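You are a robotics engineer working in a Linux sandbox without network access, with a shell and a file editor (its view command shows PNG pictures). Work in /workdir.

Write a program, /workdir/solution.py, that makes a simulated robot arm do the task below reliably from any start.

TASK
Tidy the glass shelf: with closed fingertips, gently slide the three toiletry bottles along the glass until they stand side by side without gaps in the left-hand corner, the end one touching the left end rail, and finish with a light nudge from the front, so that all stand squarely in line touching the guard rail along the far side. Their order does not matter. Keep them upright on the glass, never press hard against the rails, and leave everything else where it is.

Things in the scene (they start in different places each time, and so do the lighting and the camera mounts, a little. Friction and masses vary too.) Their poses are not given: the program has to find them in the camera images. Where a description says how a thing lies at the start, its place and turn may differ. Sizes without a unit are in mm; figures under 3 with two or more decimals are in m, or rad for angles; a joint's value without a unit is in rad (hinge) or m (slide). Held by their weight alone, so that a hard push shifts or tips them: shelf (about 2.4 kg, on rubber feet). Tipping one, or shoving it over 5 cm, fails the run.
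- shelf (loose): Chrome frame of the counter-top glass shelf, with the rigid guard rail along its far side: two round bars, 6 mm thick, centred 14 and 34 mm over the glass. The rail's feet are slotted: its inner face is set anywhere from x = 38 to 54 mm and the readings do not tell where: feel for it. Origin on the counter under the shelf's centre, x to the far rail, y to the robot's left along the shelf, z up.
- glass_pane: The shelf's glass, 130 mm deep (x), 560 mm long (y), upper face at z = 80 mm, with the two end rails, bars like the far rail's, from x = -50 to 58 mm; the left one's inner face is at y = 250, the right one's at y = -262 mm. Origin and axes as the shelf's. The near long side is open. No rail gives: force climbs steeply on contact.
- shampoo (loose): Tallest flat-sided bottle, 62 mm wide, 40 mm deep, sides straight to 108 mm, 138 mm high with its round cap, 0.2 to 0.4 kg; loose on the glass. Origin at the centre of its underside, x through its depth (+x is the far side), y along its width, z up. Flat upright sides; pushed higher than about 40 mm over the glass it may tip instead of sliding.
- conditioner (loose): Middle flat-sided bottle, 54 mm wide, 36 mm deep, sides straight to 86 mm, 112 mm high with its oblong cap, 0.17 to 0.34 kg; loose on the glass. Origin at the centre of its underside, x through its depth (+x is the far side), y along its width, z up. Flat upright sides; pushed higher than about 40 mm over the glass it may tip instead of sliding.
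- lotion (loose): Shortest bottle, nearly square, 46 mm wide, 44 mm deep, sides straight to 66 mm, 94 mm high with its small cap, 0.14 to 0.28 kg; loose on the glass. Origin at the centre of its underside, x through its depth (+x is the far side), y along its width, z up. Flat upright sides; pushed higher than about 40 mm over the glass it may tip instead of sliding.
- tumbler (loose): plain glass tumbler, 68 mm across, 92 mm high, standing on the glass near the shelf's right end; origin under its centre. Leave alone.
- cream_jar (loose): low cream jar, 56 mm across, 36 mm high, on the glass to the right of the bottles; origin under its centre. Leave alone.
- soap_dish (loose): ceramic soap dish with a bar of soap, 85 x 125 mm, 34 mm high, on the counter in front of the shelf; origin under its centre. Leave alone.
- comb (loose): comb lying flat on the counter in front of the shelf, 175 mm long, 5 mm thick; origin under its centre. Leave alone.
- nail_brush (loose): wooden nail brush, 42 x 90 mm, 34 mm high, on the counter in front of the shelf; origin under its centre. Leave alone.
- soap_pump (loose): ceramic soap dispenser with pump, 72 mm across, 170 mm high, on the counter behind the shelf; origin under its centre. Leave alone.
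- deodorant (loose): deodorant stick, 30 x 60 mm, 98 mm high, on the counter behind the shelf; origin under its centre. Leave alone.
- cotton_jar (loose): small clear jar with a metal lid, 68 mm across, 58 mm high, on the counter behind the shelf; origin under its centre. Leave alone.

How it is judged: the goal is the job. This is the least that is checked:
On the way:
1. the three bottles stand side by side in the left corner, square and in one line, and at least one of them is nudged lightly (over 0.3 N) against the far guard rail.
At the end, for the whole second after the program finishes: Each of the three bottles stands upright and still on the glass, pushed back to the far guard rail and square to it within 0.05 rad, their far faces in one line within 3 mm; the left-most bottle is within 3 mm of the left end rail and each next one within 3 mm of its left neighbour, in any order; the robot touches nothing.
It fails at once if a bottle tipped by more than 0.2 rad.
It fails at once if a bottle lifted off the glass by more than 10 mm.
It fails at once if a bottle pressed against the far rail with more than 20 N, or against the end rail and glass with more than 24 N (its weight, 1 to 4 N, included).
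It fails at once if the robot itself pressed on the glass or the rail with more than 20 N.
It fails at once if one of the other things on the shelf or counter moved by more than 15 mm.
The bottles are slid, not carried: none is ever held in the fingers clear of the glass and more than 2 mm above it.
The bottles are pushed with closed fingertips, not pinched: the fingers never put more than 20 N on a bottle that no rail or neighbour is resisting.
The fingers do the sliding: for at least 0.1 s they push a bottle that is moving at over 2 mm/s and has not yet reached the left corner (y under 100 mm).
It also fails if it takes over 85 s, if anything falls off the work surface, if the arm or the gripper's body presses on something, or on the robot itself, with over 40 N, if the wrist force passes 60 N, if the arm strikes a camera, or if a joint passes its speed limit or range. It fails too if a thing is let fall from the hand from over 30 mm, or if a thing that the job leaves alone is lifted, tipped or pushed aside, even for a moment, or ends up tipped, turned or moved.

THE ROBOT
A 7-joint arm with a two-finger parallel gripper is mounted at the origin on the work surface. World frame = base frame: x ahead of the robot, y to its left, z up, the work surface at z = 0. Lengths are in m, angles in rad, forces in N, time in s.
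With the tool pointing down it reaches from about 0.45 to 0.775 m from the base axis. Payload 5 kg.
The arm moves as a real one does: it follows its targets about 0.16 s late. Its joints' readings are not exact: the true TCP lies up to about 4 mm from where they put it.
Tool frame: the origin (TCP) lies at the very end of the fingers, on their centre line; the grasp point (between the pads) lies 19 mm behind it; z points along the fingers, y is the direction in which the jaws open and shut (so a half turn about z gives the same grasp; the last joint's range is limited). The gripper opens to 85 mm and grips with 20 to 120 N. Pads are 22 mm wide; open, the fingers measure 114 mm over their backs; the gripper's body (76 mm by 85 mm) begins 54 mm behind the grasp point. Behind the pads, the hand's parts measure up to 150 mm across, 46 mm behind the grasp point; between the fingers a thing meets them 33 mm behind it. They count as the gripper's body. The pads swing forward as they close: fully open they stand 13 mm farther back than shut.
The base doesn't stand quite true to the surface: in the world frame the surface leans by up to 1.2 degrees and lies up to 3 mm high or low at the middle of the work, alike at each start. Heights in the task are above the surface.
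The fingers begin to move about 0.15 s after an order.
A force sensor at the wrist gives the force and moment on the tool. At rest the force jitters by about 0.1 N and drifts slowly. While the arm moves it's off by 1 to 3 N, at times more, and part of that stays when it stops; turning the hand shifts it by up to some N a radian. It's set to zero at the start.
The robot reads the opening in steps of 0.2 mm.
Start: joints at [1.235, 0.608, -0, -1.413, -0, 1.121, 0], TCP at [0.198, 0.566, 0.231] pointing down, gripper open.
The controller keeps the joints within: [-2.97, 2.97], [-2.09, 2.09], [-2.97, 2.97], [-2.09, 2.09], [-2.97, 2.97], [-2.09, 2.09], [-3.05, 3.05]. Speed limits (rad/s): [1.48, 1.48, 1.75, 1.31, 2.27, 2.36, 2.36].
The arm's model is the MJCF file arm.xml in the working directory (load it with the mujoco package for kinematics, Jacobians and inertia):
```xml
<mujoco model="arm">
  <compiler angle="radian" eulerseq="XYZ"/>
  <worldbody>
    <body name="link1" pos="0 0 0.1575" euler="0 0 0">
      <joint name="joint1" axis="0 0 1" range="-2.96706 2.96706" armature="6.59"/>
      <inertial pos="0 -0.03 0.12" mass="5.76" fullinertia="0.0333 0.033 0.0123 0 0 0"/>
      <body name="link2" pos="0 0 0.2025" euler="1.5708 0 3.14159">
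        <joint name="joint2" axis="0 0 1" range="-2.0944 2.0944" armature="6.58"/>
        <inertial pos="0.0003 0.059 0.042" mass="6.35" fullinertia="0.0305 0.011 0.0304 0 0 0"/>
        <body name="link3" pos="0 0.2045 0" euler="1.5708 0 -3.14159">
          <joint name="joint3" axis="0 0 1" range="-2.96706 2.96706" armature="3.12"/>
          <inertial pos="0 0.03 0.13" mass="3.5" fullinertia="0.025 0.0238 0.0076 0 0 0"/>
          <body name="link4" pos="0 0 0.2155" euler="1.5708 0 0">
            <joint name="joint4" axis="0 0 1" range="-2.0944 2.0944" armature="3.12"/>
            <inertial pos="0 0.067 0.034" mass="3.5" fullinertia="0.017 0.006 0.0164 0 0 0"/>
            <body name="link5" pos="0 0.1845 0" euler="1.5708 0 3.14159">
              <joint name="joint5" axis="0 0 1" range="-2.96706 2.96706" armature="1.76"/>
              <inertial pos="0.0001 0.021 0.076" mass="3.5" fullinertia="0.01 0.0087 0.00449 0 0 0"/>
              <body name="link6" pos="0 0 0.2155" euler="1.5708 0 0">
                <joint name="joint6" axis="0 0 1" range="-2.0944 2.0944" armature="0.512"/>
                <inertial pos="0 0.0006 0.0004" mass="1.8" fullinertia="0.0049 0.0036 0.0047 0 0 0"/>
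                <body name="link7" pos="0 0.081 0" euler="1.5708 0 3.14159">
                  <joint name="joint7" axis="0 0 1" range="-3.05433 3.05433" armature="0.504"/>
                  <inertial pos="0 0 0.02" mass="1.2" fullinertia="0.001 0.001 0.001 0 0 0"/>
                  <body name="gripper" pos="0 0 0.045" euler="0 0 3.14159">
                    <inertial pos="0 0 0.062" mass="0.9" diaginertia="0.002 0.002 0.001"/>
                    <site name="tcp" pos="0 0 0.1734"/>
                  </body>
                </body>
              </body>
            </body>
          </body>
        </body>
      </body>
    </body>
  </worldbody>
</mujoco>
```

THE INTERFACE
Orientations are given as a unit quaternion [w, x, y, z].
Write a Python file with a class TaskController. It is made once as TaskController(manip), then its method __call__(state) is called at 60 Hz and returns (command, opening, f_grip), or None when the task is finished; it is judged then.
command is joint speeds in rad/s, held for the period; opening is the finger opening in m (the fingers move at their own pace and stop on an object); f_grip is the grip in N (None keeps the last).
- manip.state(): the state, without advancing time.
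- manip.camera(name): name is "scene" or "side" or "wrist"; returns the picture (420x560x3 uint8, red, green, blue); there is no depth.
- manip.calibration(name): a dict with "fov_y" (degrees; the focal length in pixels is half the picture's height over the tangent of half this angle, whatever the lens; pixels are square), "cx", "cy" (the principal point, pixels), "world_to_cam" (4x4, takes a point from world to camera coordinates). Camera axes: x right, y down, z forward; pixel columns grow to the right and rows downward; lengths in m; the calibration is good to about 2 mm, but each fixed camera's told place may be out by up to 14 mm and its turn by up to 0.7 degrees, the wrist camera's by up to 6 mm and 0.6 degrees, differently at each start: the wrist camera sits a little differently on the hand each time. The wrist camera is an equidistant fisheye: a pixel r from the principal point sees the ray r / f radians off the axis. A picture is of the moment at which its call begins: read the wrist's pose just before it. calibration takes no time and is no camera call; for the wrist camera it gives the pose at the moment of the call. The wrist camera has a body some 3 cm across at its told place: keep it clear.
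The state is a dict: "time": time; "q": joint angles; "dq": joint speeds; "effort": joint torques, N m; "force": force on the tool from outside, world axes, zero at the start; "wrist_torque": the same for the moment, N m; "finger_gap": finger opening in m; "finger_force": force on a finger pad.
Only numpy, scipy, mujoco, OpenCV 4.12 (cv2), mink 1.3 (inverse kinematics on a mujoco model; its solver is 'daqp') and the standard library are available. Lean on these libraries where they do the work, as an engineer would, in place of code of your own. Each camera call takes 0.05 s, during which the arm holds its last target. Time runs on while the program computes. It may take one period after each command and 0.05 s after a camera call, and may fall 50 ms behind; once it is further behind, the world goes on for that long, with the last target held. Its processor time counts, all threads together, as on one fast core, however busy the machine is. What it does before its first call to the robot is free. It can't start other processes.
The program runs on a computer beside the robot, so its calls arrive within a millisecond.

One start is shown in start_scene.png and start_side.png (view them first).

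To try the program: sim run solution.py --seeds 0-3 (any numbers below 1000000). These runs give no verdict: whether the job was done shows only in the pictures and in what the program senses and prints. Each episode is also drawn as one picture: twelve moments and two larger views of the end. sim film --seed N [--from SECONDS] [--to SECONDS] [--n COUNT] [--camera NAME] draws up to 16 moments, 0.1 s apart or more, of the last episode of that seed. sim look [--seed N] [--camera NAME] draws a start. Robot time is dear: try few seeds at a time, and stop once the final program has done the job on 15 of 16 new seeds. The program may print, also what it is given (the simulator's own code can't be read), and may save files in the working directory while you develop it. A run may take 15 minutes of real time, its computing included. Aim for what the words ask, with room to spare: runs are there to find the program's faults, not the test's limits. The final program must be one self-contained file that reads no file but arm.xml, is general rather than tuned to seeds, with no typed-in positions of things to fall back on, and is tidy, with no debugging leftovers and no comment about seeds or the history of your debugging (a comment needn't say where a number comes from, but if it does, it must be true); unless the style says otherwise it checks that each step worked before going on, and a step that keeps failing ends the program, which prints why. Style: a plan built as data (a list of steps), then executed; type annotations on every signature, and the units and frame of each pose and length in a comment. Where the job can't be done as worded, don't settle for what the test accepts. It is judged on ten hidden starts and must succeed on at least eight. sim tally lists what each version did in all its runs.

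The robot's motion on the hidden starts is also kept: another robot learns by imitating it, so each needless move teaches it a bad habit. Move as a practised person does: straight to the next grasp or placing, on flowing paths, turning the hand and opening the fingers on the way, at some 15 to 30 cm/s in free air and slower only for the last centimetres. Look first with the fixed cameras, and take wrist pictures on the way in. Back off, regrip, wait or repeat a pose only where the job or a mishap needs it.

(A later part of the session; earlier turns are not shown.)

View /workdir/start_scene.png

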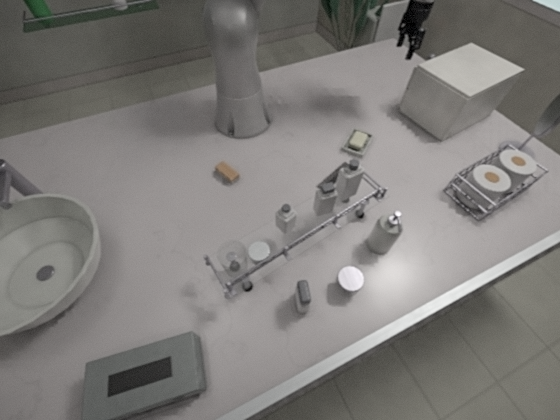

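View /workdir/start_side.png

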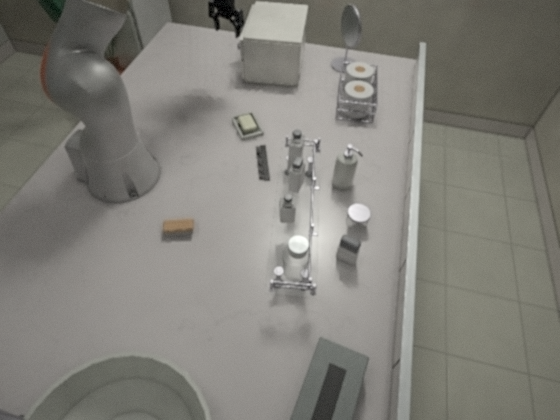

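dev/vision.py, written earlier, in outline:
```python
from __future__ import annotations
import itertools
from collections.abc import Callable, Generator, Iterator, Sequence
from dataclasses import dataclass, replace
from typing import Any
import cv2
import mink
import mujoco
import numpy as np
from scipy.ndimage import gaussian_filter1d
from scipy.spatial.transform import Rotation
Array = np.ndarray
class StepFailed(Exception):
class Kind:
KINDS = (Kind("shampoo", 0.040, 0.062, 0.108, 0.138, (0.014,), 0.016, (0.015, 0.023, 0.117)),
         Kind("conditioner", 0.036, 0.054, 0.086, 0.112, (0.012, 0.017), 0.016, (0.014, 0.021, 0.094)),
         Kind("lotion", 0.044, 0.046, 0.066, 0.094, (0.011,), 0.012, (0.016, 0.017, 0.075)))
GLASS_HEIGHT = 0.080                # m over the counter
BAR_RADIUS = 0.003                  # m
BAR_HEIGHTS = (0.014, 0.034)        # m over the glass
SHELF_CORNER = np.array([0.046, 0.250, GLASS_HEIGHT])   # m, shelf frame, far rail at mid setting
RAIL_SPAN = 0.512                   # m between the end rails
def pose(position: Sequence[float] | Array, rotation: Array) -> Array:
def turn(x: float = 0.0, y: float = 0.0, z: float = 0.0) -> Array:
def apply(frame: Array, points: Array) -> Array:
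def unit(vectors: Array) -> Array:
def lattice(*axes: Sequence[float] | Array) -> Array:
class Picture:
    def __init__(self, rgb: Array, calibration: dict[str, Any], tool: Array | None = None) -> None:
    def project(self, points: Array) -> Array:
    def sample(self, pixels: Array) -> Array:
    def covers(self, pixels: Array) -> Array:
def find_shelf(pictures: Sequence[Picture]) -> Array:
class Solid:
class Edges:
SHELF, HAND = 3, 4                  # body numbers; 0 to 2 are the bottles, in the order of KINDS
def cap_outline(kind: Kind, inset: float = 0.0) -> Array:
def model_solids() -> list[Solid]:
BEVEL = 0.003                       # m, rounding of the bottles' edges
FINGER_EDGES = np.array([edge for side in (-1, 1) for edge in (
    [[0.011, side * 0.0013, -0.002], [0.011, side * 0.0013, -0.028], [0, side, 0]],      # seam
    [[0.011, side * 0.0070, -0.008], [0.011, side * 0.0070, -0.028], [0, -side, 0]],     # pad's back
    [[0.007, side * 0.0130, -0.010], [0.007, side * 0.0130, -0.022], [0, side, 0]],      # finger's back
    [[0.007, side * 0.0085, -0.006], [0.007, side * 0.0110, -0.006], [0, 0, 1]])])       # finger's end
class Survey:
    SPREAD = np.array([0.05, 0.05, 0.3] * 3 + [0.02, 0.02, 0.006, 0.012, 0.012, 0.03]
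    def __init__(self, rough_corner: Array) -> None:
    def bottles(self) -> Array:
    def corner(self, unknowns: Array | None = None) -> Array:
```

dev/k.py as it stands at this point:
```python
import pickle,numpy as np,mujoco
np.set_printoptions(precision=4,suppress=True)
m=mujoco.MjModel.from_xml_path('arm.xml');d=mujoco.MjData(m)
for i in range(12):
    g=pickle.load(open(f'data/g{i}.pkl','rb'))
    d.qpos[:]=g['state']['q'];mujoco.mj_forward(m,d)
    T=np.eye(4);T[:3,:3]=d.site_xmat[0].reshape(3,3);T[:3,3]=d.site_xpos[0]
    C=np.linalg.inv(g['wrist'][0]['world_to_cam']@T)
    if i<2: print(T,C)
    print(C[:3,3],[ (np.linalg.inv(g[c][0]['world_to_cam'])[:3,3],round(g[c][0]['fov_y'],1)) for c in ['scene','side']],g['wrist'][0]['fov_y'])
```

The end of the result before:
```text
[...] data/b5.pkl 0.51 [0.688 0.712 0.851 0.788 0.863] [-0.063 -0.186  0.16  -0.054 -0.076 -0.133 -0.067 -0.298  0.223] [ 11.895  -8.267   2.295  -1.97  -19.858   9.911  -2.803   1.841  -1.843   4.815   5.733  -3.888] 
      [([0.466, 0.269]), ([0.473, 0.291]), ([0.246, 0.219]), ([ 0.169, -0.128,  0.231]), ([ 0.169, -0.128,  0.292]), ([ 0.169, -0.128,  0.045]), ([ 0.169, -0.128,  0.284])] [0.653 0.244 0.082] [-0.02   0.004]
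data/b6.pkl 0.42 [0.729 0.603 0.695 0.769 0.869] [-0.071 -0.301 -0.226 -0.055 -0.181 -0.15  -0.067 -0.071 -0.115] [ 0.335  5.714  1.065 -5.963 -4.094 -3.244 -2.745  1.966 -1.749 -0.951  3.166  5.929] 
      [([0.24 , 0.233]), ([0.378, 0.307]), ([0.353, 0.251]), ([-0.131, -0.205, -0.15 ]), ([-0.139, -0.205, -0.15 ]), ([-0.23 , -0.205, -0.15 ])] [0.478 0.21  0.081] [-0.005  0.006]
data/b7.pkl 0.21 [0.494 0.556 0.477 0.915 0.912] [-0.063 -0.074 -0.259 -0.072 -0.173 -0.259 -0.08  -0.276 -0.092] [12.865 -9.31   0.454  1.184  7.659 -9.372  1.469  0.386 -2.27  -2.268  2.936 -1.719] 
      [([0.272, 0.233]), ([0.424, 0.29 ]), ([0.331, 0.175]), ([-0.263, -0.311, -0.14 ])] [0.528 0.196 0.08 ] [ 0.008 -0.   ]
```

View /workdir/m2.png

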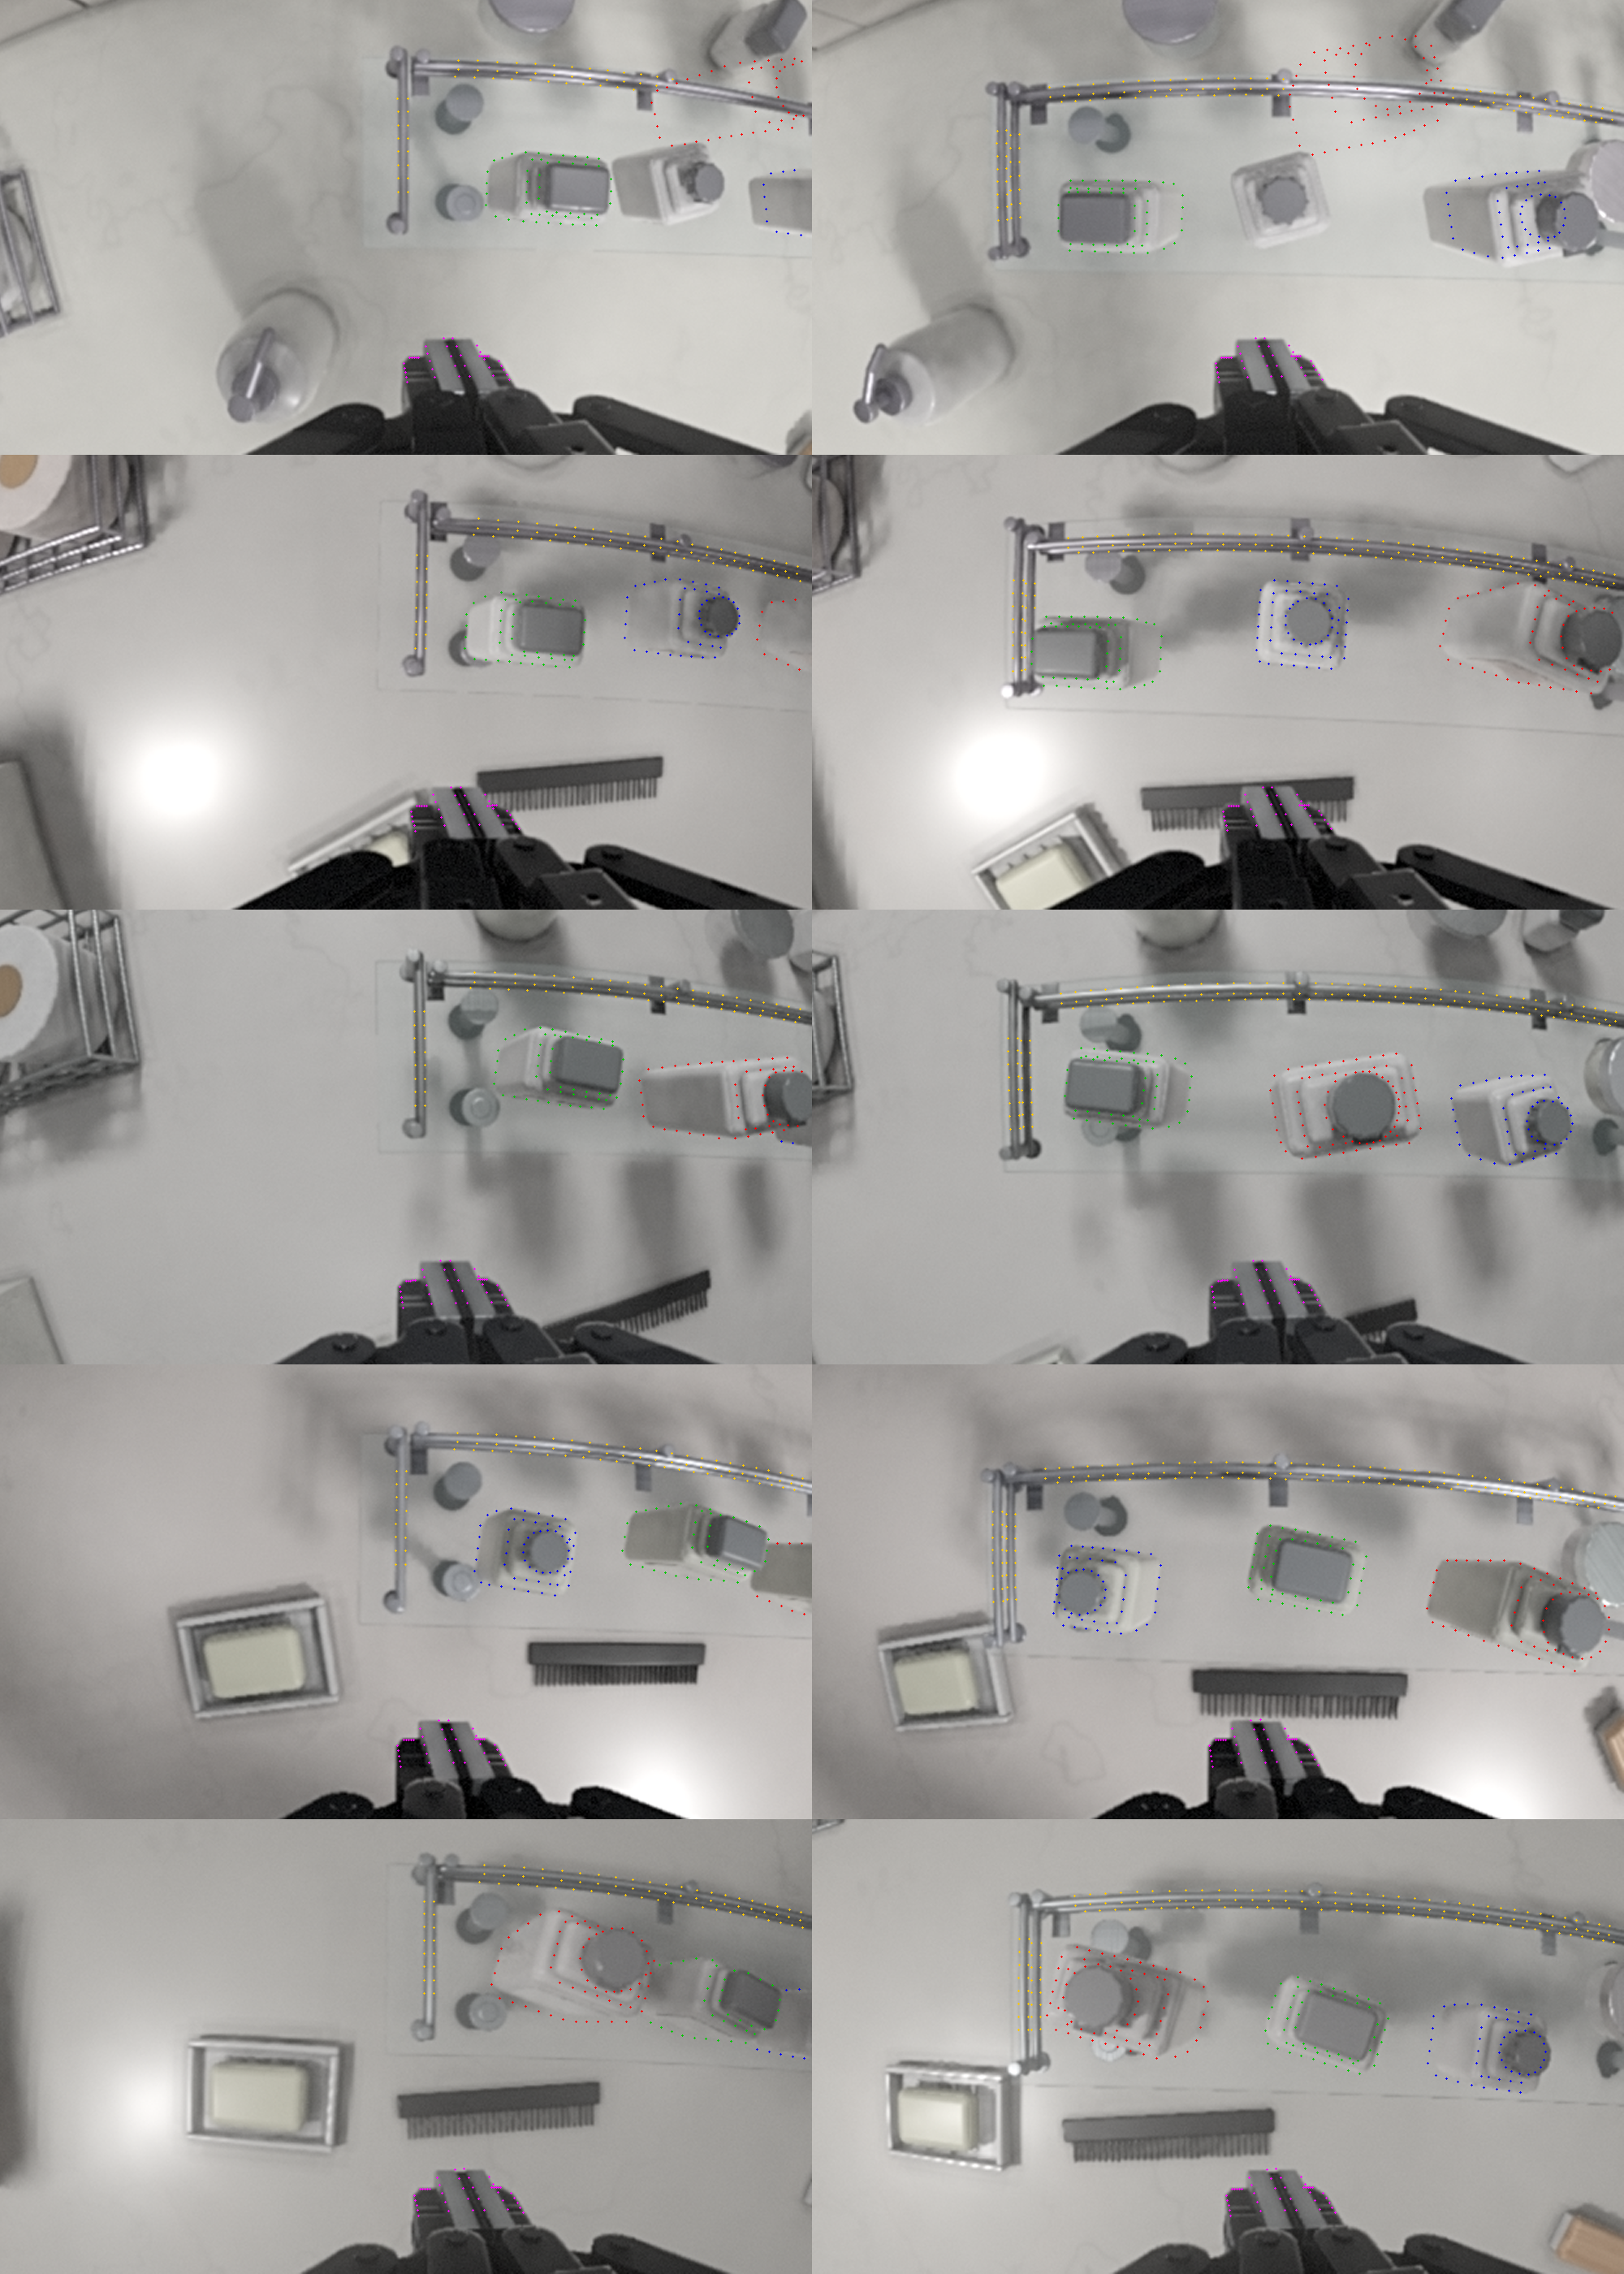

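```bash
cd /workdir; mkdir -p looks; time (for s in $(seq 12 59); do for c in scene side; do f=$(sim look --seed $s --camera $c | sed 's/picture: //'); mv $f looks/${s}_$c.png; done; done)
cat > dev/dist.py <<'E'
import sys,pickle;sys.path.insert(0,'dev')
from vision import *
G=[pickle.load(open(f'data/g{i}.pkl','rb')) for i in range(12)]
cal={}
for c in['scene','side']:
    T=np.array([np.linalg.inv(g[c][0]['world_to_cam']) for g in G]);r=Rotation.from_matrix(T[:,:3,:3]);print(np.std((r*r.mean().inv()).as_rotvec(),0))
    cal[c]=dict(G[0][c][0],world_to_cam=np.linalg.inv(pose(T[:,:3,3].mean(0),r.mean().as_matrix())))
o=[]
for s in range(12,60):
    try:
        C=find_shelf([Picture(cv2.imread(f'looks/{s}_{c}.png')[...,::-1].copy(),cal[c]) for c in cal]);o.append([s,*apply(C,-SHELF_CORNER)[:2],np.arctan2(C[1,0],C[0,0])])
    except StepFailed as e: print(s,e)
np.set_printoptions(precision=3,suppress=True);o=np.array(o);print(o[o[:,1].argsort()])
E
python dev/dist.py
```

```text
[0.00966461 0.01884951 0.03064929]
[0.01115919 0.01453844 0.02783203]
[[59.     0.446 -0.043 -0.02 ]
 [21.     0.452 -0.179 -0.12 ]
 [18.     0.456 -0.12  -0.14 ]
 [53.     0.465  0.044  0.   ]
 [20.     0.475 -0.097  0.08 ]
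 [16.     0.479 -0.16  -0.06 ]
 [54.     0.484 -0.048  0.02 ]
 [27.     0.49  -0.091 -0.14 ]
 [14.     0.498 -0.004  0.14 ]
 [57.     0.498 -0.03  -0.16 ]
 [26.     0.501 -0.126  0.1  ]
 [47.     0.502  0.012 -0.16 ]
 [17.     0.507 -0.232  0.   ]
 [44.     0.51  -0.135  0.14 ]
 [56.     0.514 -0.242  0.12 ]
 [48.     0.515 -0.077  0.02 ]
 [46.     0.515 -0.177 -0.02 ]
 [35.     0.517 -0.084  0.16 ]
 [37.     0.518  0.027  0.04 ]
 [36.     0.521 -0.182 -0.04 ]
 [41.     0.526 -0.072  0.14 ]
 [39.     0.527 -0.164 -0.04 ]
 [55.     0.537  0.021 -0.16 ]
 [45.     0.545 -0.137  0.1  ]
 [32.     0.546 -0.072 -0.04 ]
 [40.     0.55   0.044 -0.18 ]
 [23.     0.551 -0.124 -0.2  ]
 [19.     0.561 -0.064  0.14 ]
 [49.     0.564 -0.064  0.   ]
 [38.     0.567 -0.233  0.04 ]
 [31.     0.57  -0.118  0.   ]
 [42.     0.571 -0.175 -0.08 ]
 [52.     0.573 -0.055 -0.22 ]
 [22.     0.575 -0.13   0.04 ]
 [24.     0.588 -0.157 -0.02 ]
 [58.     0.599 -0.036 -0.1  ]
 [30.     0.611 -0.048  0.04 ]
 [28.     0.611 -0.101 -0.04 ]
 [34.     0.615 -0.049  0.   ]
 [29.     0.624 -0.09  -0.1  ]
 [15.     0.626  0.074 -0.14 ]
 [51.     0.643 -0.206 -0.1  ]
 [12.     0.644 -0.013 -0.14 ]
 [33.     0.646 -0.024 -0.08 ]
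 [43.     0.652 -0.107  0.12 ]
 [25.     0.66  -0.066 -0.16 ]
 [50.     0.663 -0.018  0.12 ]
 [13.     0.669 -0.014  0.02 ]]

real	5m59.738s
user	0m4.145s
sys	0m1.653s
```

```bash
cd /workdir; cat > dev/feas.py <<'E'
import sys;sys.path.insert(0,'dev')
from vision import *
def seg(a,b,n): return np.linspace(a,b,n)
H=[]
for sx in(-1,1):
  for sy in(-1,1):
    m=np.array([sx,sy,-1])*1e-3
    H+=[seg([7.5,13,6],[11,13,37],3)*m,seg([13.5,32,48],[13.5,61,87],4)*m,seg([17.5,16,42],[19.5,20,73],3)*m,seg([20,25,85],[32,20,118],3)*m,np.array([[15,42,105],[13.5,58,95],[37.5,0,128],[27,27,128],[37.5,0,160],[27,27,160],[0,38,160],[52,0,190],[37,37,190],[0,52,190]])*m]
H=np.vstack(H+[[[.065,-.025,-.141]]]);RAD=np.zeros(len(H));RAD[-1]=.021
H=H-[.011,0,0]
D=np.diag([1.,-1,-1]);rad=np.radians
O=lattice(rad(np.arange(8,41,2)),rad(np.arange(-80,81,4)))
R=np.array([turn(x=r)@turn(y=-t)@D for t,r in O])
def boxes(k,x,y):
    return [[x,y,0,k.depth/2,k.width/2,k.straight],[x,y,0,*k.shoulder],[x,y,0,k.cap[0],k.cap[-1],k.height]]
FIX=[[-.045,-.25,0,.07,.28,0],[-.045,.004,0,.06,.005,.042],[-.05,-.40,0,.05,.035,.038],[-.05,-.47,0,.05,.04,.095]]
def ok(C,n,B):
    P=n+np.einsum('oij,nj->oni',R,H);B=np.array(FIX+B)
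    d=np.abs(P[:,:,None]-B[:,:3])-B[:,3:];d=np.linalg.norm(np.maximum(d,0),axis=-1)+np.minimum(d.max(-1),0)-RAD[:,None]
    w=apply(C,n+R@[-.011,0,-.2994])-[0,0,.36]
    return (d.min((1,2))>.003)&(np.linalg.norm(w,axis=1)>.42)
def rng(f):
    r=np.degrees(O[f,1]);a=r[r>=0];b=r[r<=0]
    return f"R{int(a.min()) if len(a) else '--':>3} L{int(-b.max()) if len(b) else '--':>3}"
h=.026
for X,Y,yaw in[(.455,-.15,-.16),(.453,-.078,-.12),(.446,-.043,-.02),(.452,-.179,-.12),(.465,.044,0),(.475,-.097,.08),(.479,-.16,-.06),(.491,-.048,.1),(.507,-.232,0),(.53,-.1,0)]:
  C=pose([X,Y,0],turn(z=yaw))@pose(SHELF_CORNER,np.eye(3));print(X,Y,yaw)
  for order in[(0,1,2),(1,0,2),(2,1,0)]:
    K=[KINDS[i] for i in order];ys=[-.07,-.175,-.28];s=''
    for i in range(3):
        rest=sum([boxes(K[j],-K[j].depth/2,ys[j]) for j in range(3) if j!=i],[]);k=K[i]
        s+=' |'+rng(ok(C,np.array([-.075-k.depth/2-.008,ys[i],h]),rest+boxes(k,-.075,ys[i])))+' >'+rng(ok(C,np.array([-k.depth,ys[i],h]),rest+boxes(k,-k.depth/2,ys[i])))
    ys=-np.cumsum([k.width for k in K])+[k.width/2 for k in K];B=sum([boxes(k,-k.depth/2,y) for k,y in zip(K,ys)],[]);s+='  nudge'
    for k,y in zip(K,ys): s+=' |'+rng(ok(C,np.array([-k.depth,y,h]),B)&ok(C,np.array([-k.depth-.01,y,h]),B))
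    print(order,s)
E
python dev/feas.py
```

```text
0.455 -0.15 -0.16
(0, 1, 2)  |R -- L 24 >R 52 L  8 |R 44 L 44 >R 28 L -- |R 24 L -- >R 12 L 16  nudge |R -- L  4 |R -- L 32 |R 24 L 16
(1, 0, 2)  |R -- L 24 >R -- L  4 |R 48 L 48 >R 32 L 32 |R 24 L -- >R 12 L 16  nudge |R -- L  4 |R -- L 16 |R 24 L 28
(2, 1, 0)  |R -- L 24 >R 16 L 12 |R 44 L 44 >R 28 L 28 |R 24 L -- >R  8 L --  nudge |R  0 L  0 |R -- L 32 |R 48 L 28
0.453 -0.078 -0.12
(0, 1, 2)  |R -- L 16 >R -- L  4 |R 64 L 40 >R 48 L 59 |R 40 L 64 >R 16 L 32  nudge |R  0 L  0 |R -- L 28 |R 56 L 16
(1, 0, 2)  |R -- L 16 >R -- L  4 |R 64 L 40 >R 52 L 28 |R 40 L 64 >R 16 L --  nudge |R  0 L  0 |R -- L 12 |R 56 L 28
(2, 1, 0)  |R -- L 16 >R  0 L  0 |R 64 L 40 >R -- L 24 |R 40 L 64 >R 28 L --  nudge |R  0 L  0 |R -- L 24 |R 64 L 24
0.446 -0.043 -0.02
(0, 1, 2)  |R -- L 24 >R -- L 12 |R 64 L 44 >R 52 L -- |R 40 L -- >R 16 L --  nudge |R -- L  8 |R -- L 32 |R 56 L 20
(1, 0, 2)  |R -- L 20 >R -- L 12 |R 64 L 48 >R 52 L 59 |R 40 L -- >R 16 L --  nudge |R -- L  4 |R -- L 20 |R 56 L 28
(2, 1, 0)  |R -- L 24 >R -- L 12 |R 64 L 44 >R -- L 32 |R 40 L -- >R 32 L --  nudge |R -- L  8 |R -- L 32 |R -- L 28
0.452 -0.179 -0.12
(0, 1, 2)  |R 59 L 36 >R 44 L 20 |R 36 L 56 >R 20 L -- |R 16 L -- >R  0 L  0  nudge |R 59 L 16 |R -- L -- |R 16 L --
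(1, 0, 2)  |R 59 L 32 >R -- L 16 |R 36 L 59 >R 20 L -- |R 16 L -- >R  0 L  0  nudge |R -- L 16 |R 59 L 28 |R 16 L 32
(2, 1, 0)  |R 59 L 36 >R 16 L 16 |R 36 L 56 >R 20 L 40 |R 12 L -- >R  0 L  0  nudge |R -- L 16 |R 64 L -- |R 36 L 40
0.465 0.044 0
(0, 1, 2)  |R  0 L  0 >R  0 L  0 |R -- L 20 >R -- L  8 |R 52 L 48 >R 16 L 16  nudge |R  0 L  0 |R  0 L  0 |R 56 L  8
(1, 0, 2)  |R  0 L  0 >R  0 L  0 |R -- L 24 >R 59 L  8 |R 52 L 48 >R 16 L 16  nudge |R  0 L  0 |R  0 L  0 |R 56 L  8
(2, 1, 0)  |R  0 L  0 >R  0 L  0 |R -- L 20 >R -- L  8 |R 52 L 48 >R 40 L 32  nudge |R  0 L  0 |R  0 L  0 |R -- L  4
0.475 -0.097 0.08
(0, 1, 2)  |R 59 L 40 >R 44 L 24 |R 36 L 59 >R 20 L -- |R 12 L -- >R  0 L  0  nudge |R 59 L 20 |R -- L -- |R 20 L --
(1, 0, 2)  |R 59 L 40 >R -- L 24 |R 36 L 59 >R 24 L -- |R 12 L -- >R  0 L  0  nudge |R -- L 20 |R 59 L 32 |R 20 L --
(2, 1, 0)  |R 59 L 40 >R 24 L 16 |R 36 L 59 >R 20 L -- |R 12 L -- >R  0 L  0  nudge |R -- L 16 |R 59 L -- |R 36 L --
0.479 -0.16 -0.06
(0, 1, 2)  |R 52 L 28 >R 32 L  8 |R 28 L 52 >R  4 L -- |R  8 L -- >R  0 L  0  nudge |R 48 L  8 |R 59 L 36 |R 16 L 16
(1, 0, 2)  |R 48 L 28 >R 24 L  4 |R 28 L 52 >R  8 L 32 |R  8 L -- >R  0 L  0  nudge |R -- L  4 |R 52 L 20 |R 16 L 28
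(2, 1, 0)  |R 52 L 28 >R  0 L  0 |R 28 L 52 >R  4 L 28 |R  4 L -- >R  0 L  0  nudge |R 16 L  8 |R 52 L -- |R 24 L 32
0.491 -0.048 0.1
(0, 1, 2)  |R 59 L 24 >R 40 L  4 |R 36 L 44 >R 16 L -- |R 16 L -- >R  0 L  0  nudge |R 56 L  4 |R -- L 32 |R 16 L 16
(1, 0, 2)  |R 59 L 24 >R  0 L  0 |R 36 L 48 >R 20 L 28 |R 16 L -- >R  0 L  0  nudge |R  0 L  0 |R 59 L 16 |R 16 L 28
(2, 1, 0)  |R 59 L 24 >R  0 L  0 |R 36 L 44 >R 16 L 24 |R 12 L -- >R  0 L  0  nudge |R  0 L  0 |R 59 L -- |R 36 L 24
0.507 -0.232 0
(0, 1, 2)  |R 16 L 40 >R  0 L  0 |R  0 L  0 >R  0 L  0 |R  0 L  0 >R  0 L  0  nudge |R  0 L  0 |R  0 L  0 |R  0 L  0
(1, 0, 2)  |R 16 L 40 >R  0 L  0 |R  0 L  0 >R  0 L  0 |R  0 L  0 >R  0 L  0  nudge |R  0 L  0 |R  0 L  0 |R  0 L  0
(2, 1, 0)  |R 20 L 44 >R  0 L  0 |R  0 L  0 >R  0 L  0 |R  0 L  0 >R  0 L  0  nudge |R  0 L  0 |R  0 L  0 |R  0 L  0
0.53 -0.1 0
(0, 1, 2)  |R  0 L  0 >R  0 L  0 |R  0 L  0 >R  0 L  0 |R  0 L  0 >R  0 L  0  nudge |R  0 L  0 |R  0 L  0 |R  0 L  0
(1, 0, 2)  |R  0 L  0 >R  0 L  0 |R  0 L  0 >R  0 L  0 |R  0 L  0 >R  0 L  0  nudge |R  0 L  0 |R  0 L  0 |R  0 L  0
(2, 1, 0)  |R  0 L  0 >R  0 L  0 |R  0 L  0 >R  0 L  0 |R  0 L  0 >R  0 L  0  nudge |R  0 L  0 |R  0 L  0 |R  0 L  0
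```

```bash
cd /workdir; cat > dev/jar.py <<'E'
import sys,pickle;sys.path.insert(0,'dev')
from vision import *
G=[pickle.load(open(f'data/g{i}.pkl','rb')) for i in range(12)]
c='scene';T=np.array([np.linalg.inv(g[c][0]['world_to_cam']) for g in G]);r=Rotation.from_matrix(T[:,:3,:3])
cal=dict(G[0][c][0],world_to_cam=np.linalg.inv(pose(T[:,:3,3].mean(0),r.mean().as_matrix())))
o=[]
for s in range(12,60):
    im=cv2.imread(f'looks/{s}_{c}.png');p=Picture(im[...,::-1].copy(),cal)
    try: C=find_shelf([p,p])
    except StepFailed: continue
    xs=np.arange(.03,-.15,-.001);ys=np.arange(-.22,-.54,-.001)
    px=p.project(apply(p.world_to_cam@C,lattice(xs,ys,[.034]).reshape(len(xs),len(ys),3)))
    w=cv2.remap(im,px.astype(np.float32),None,cv2.INTER_CUBIC)
    for y in(.3,.35,.4,.512): cv2.line(w,(int((y-.22)*1000),0),(int((y-.22)*1000),180),(0,0,255))
    o.append(w)
cv2.imwrite('m.png',np.vstack([np.hstack(o[6*k:6*k+6]) for k in range(len(o)//6)]))
E
python dev/jar.py
```

View /workdir/m.png

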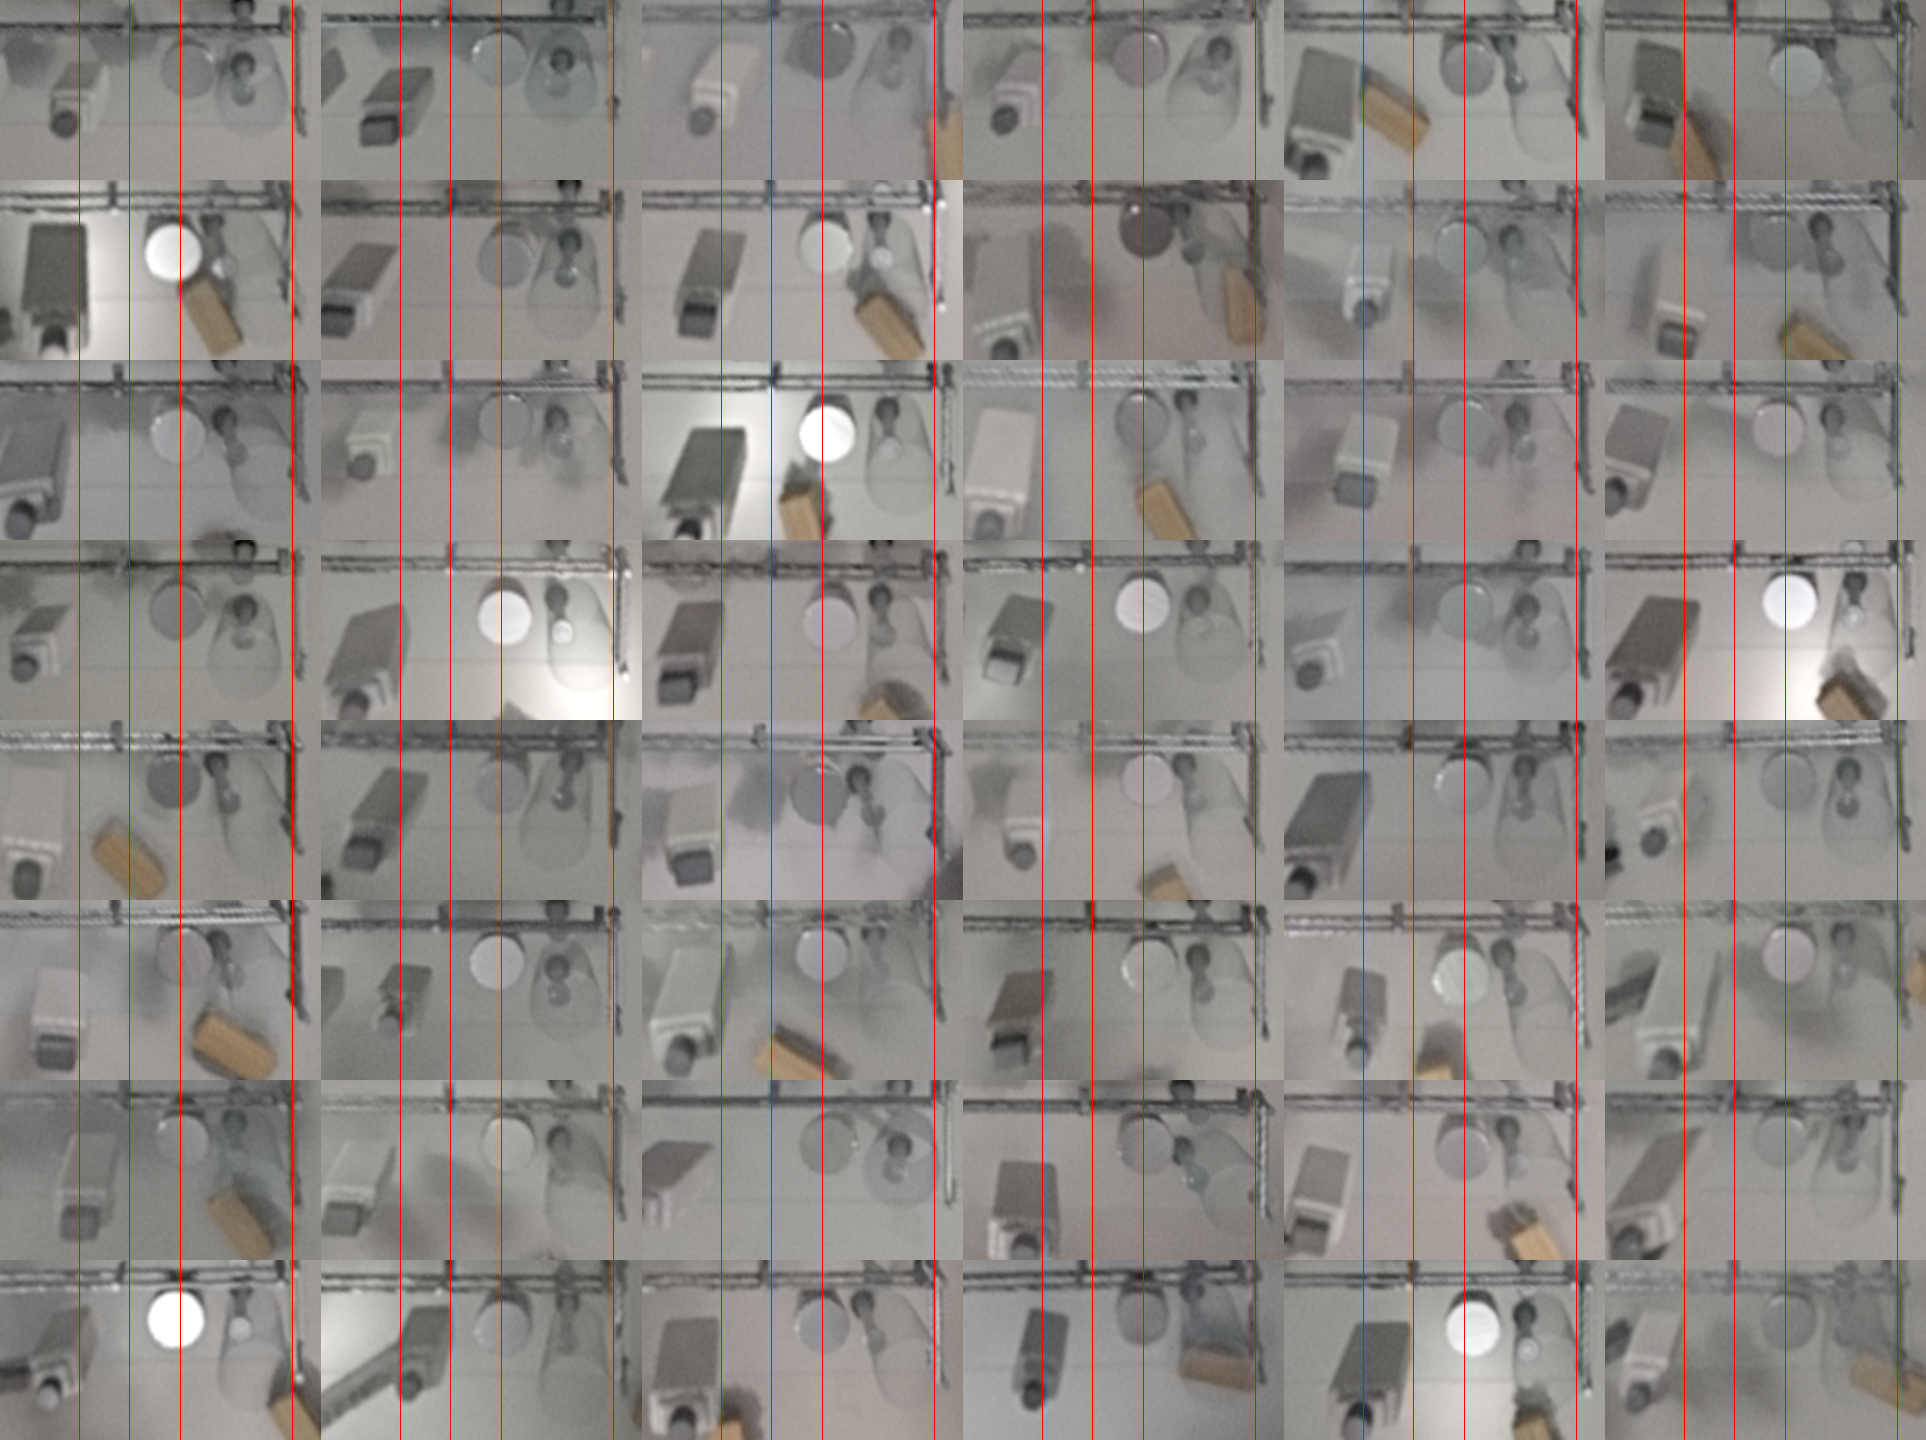

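```bash
cd /workdir; python -c "
import pickle,numpy as np
from scipy.optimize import least_squares
from scipy.signal import lfilter
P,L,b=pickle.load(open('data/a0.pkl','rb'))
t=L[:,0];T=np.arange(t[1],t[-1],.001)
for j in (0,1,3,4,5,6):
  i=np.searchsorted(t,T,'right')-1;c=L[i,8+j]-L[0,8+j]
  def f(p):
    y=c
    for tau in p[:2]: a=np.exp(-.001/tau);y=lfilter([1-a],[1,-a],y)
    return np.interp(t[1:]-p[2],T,y)-(L[1:,1+j]-L[0,8+j])
  r=least_squares(f,[.12,.02,.02],bounds=([.001,.001,-.02],1));print(j,r.x.round(3),r.fun.std())
"
```

```text
0 [0.077 0.039 0.041] 3.478822009430391e-05
1 [0.077 0.036 0.043] 4.124962882814256e-05
3 [0.081 0.032 0.044] 5.006570893303317e-05
4 [0.08  0.037 0.039] 3.3754239825085364e-05
5 [0.08  0.039 0.038] 3.328340166165383e-05
6 [0.082 0.035 0.04 ] 3.859672378627288e-05
```

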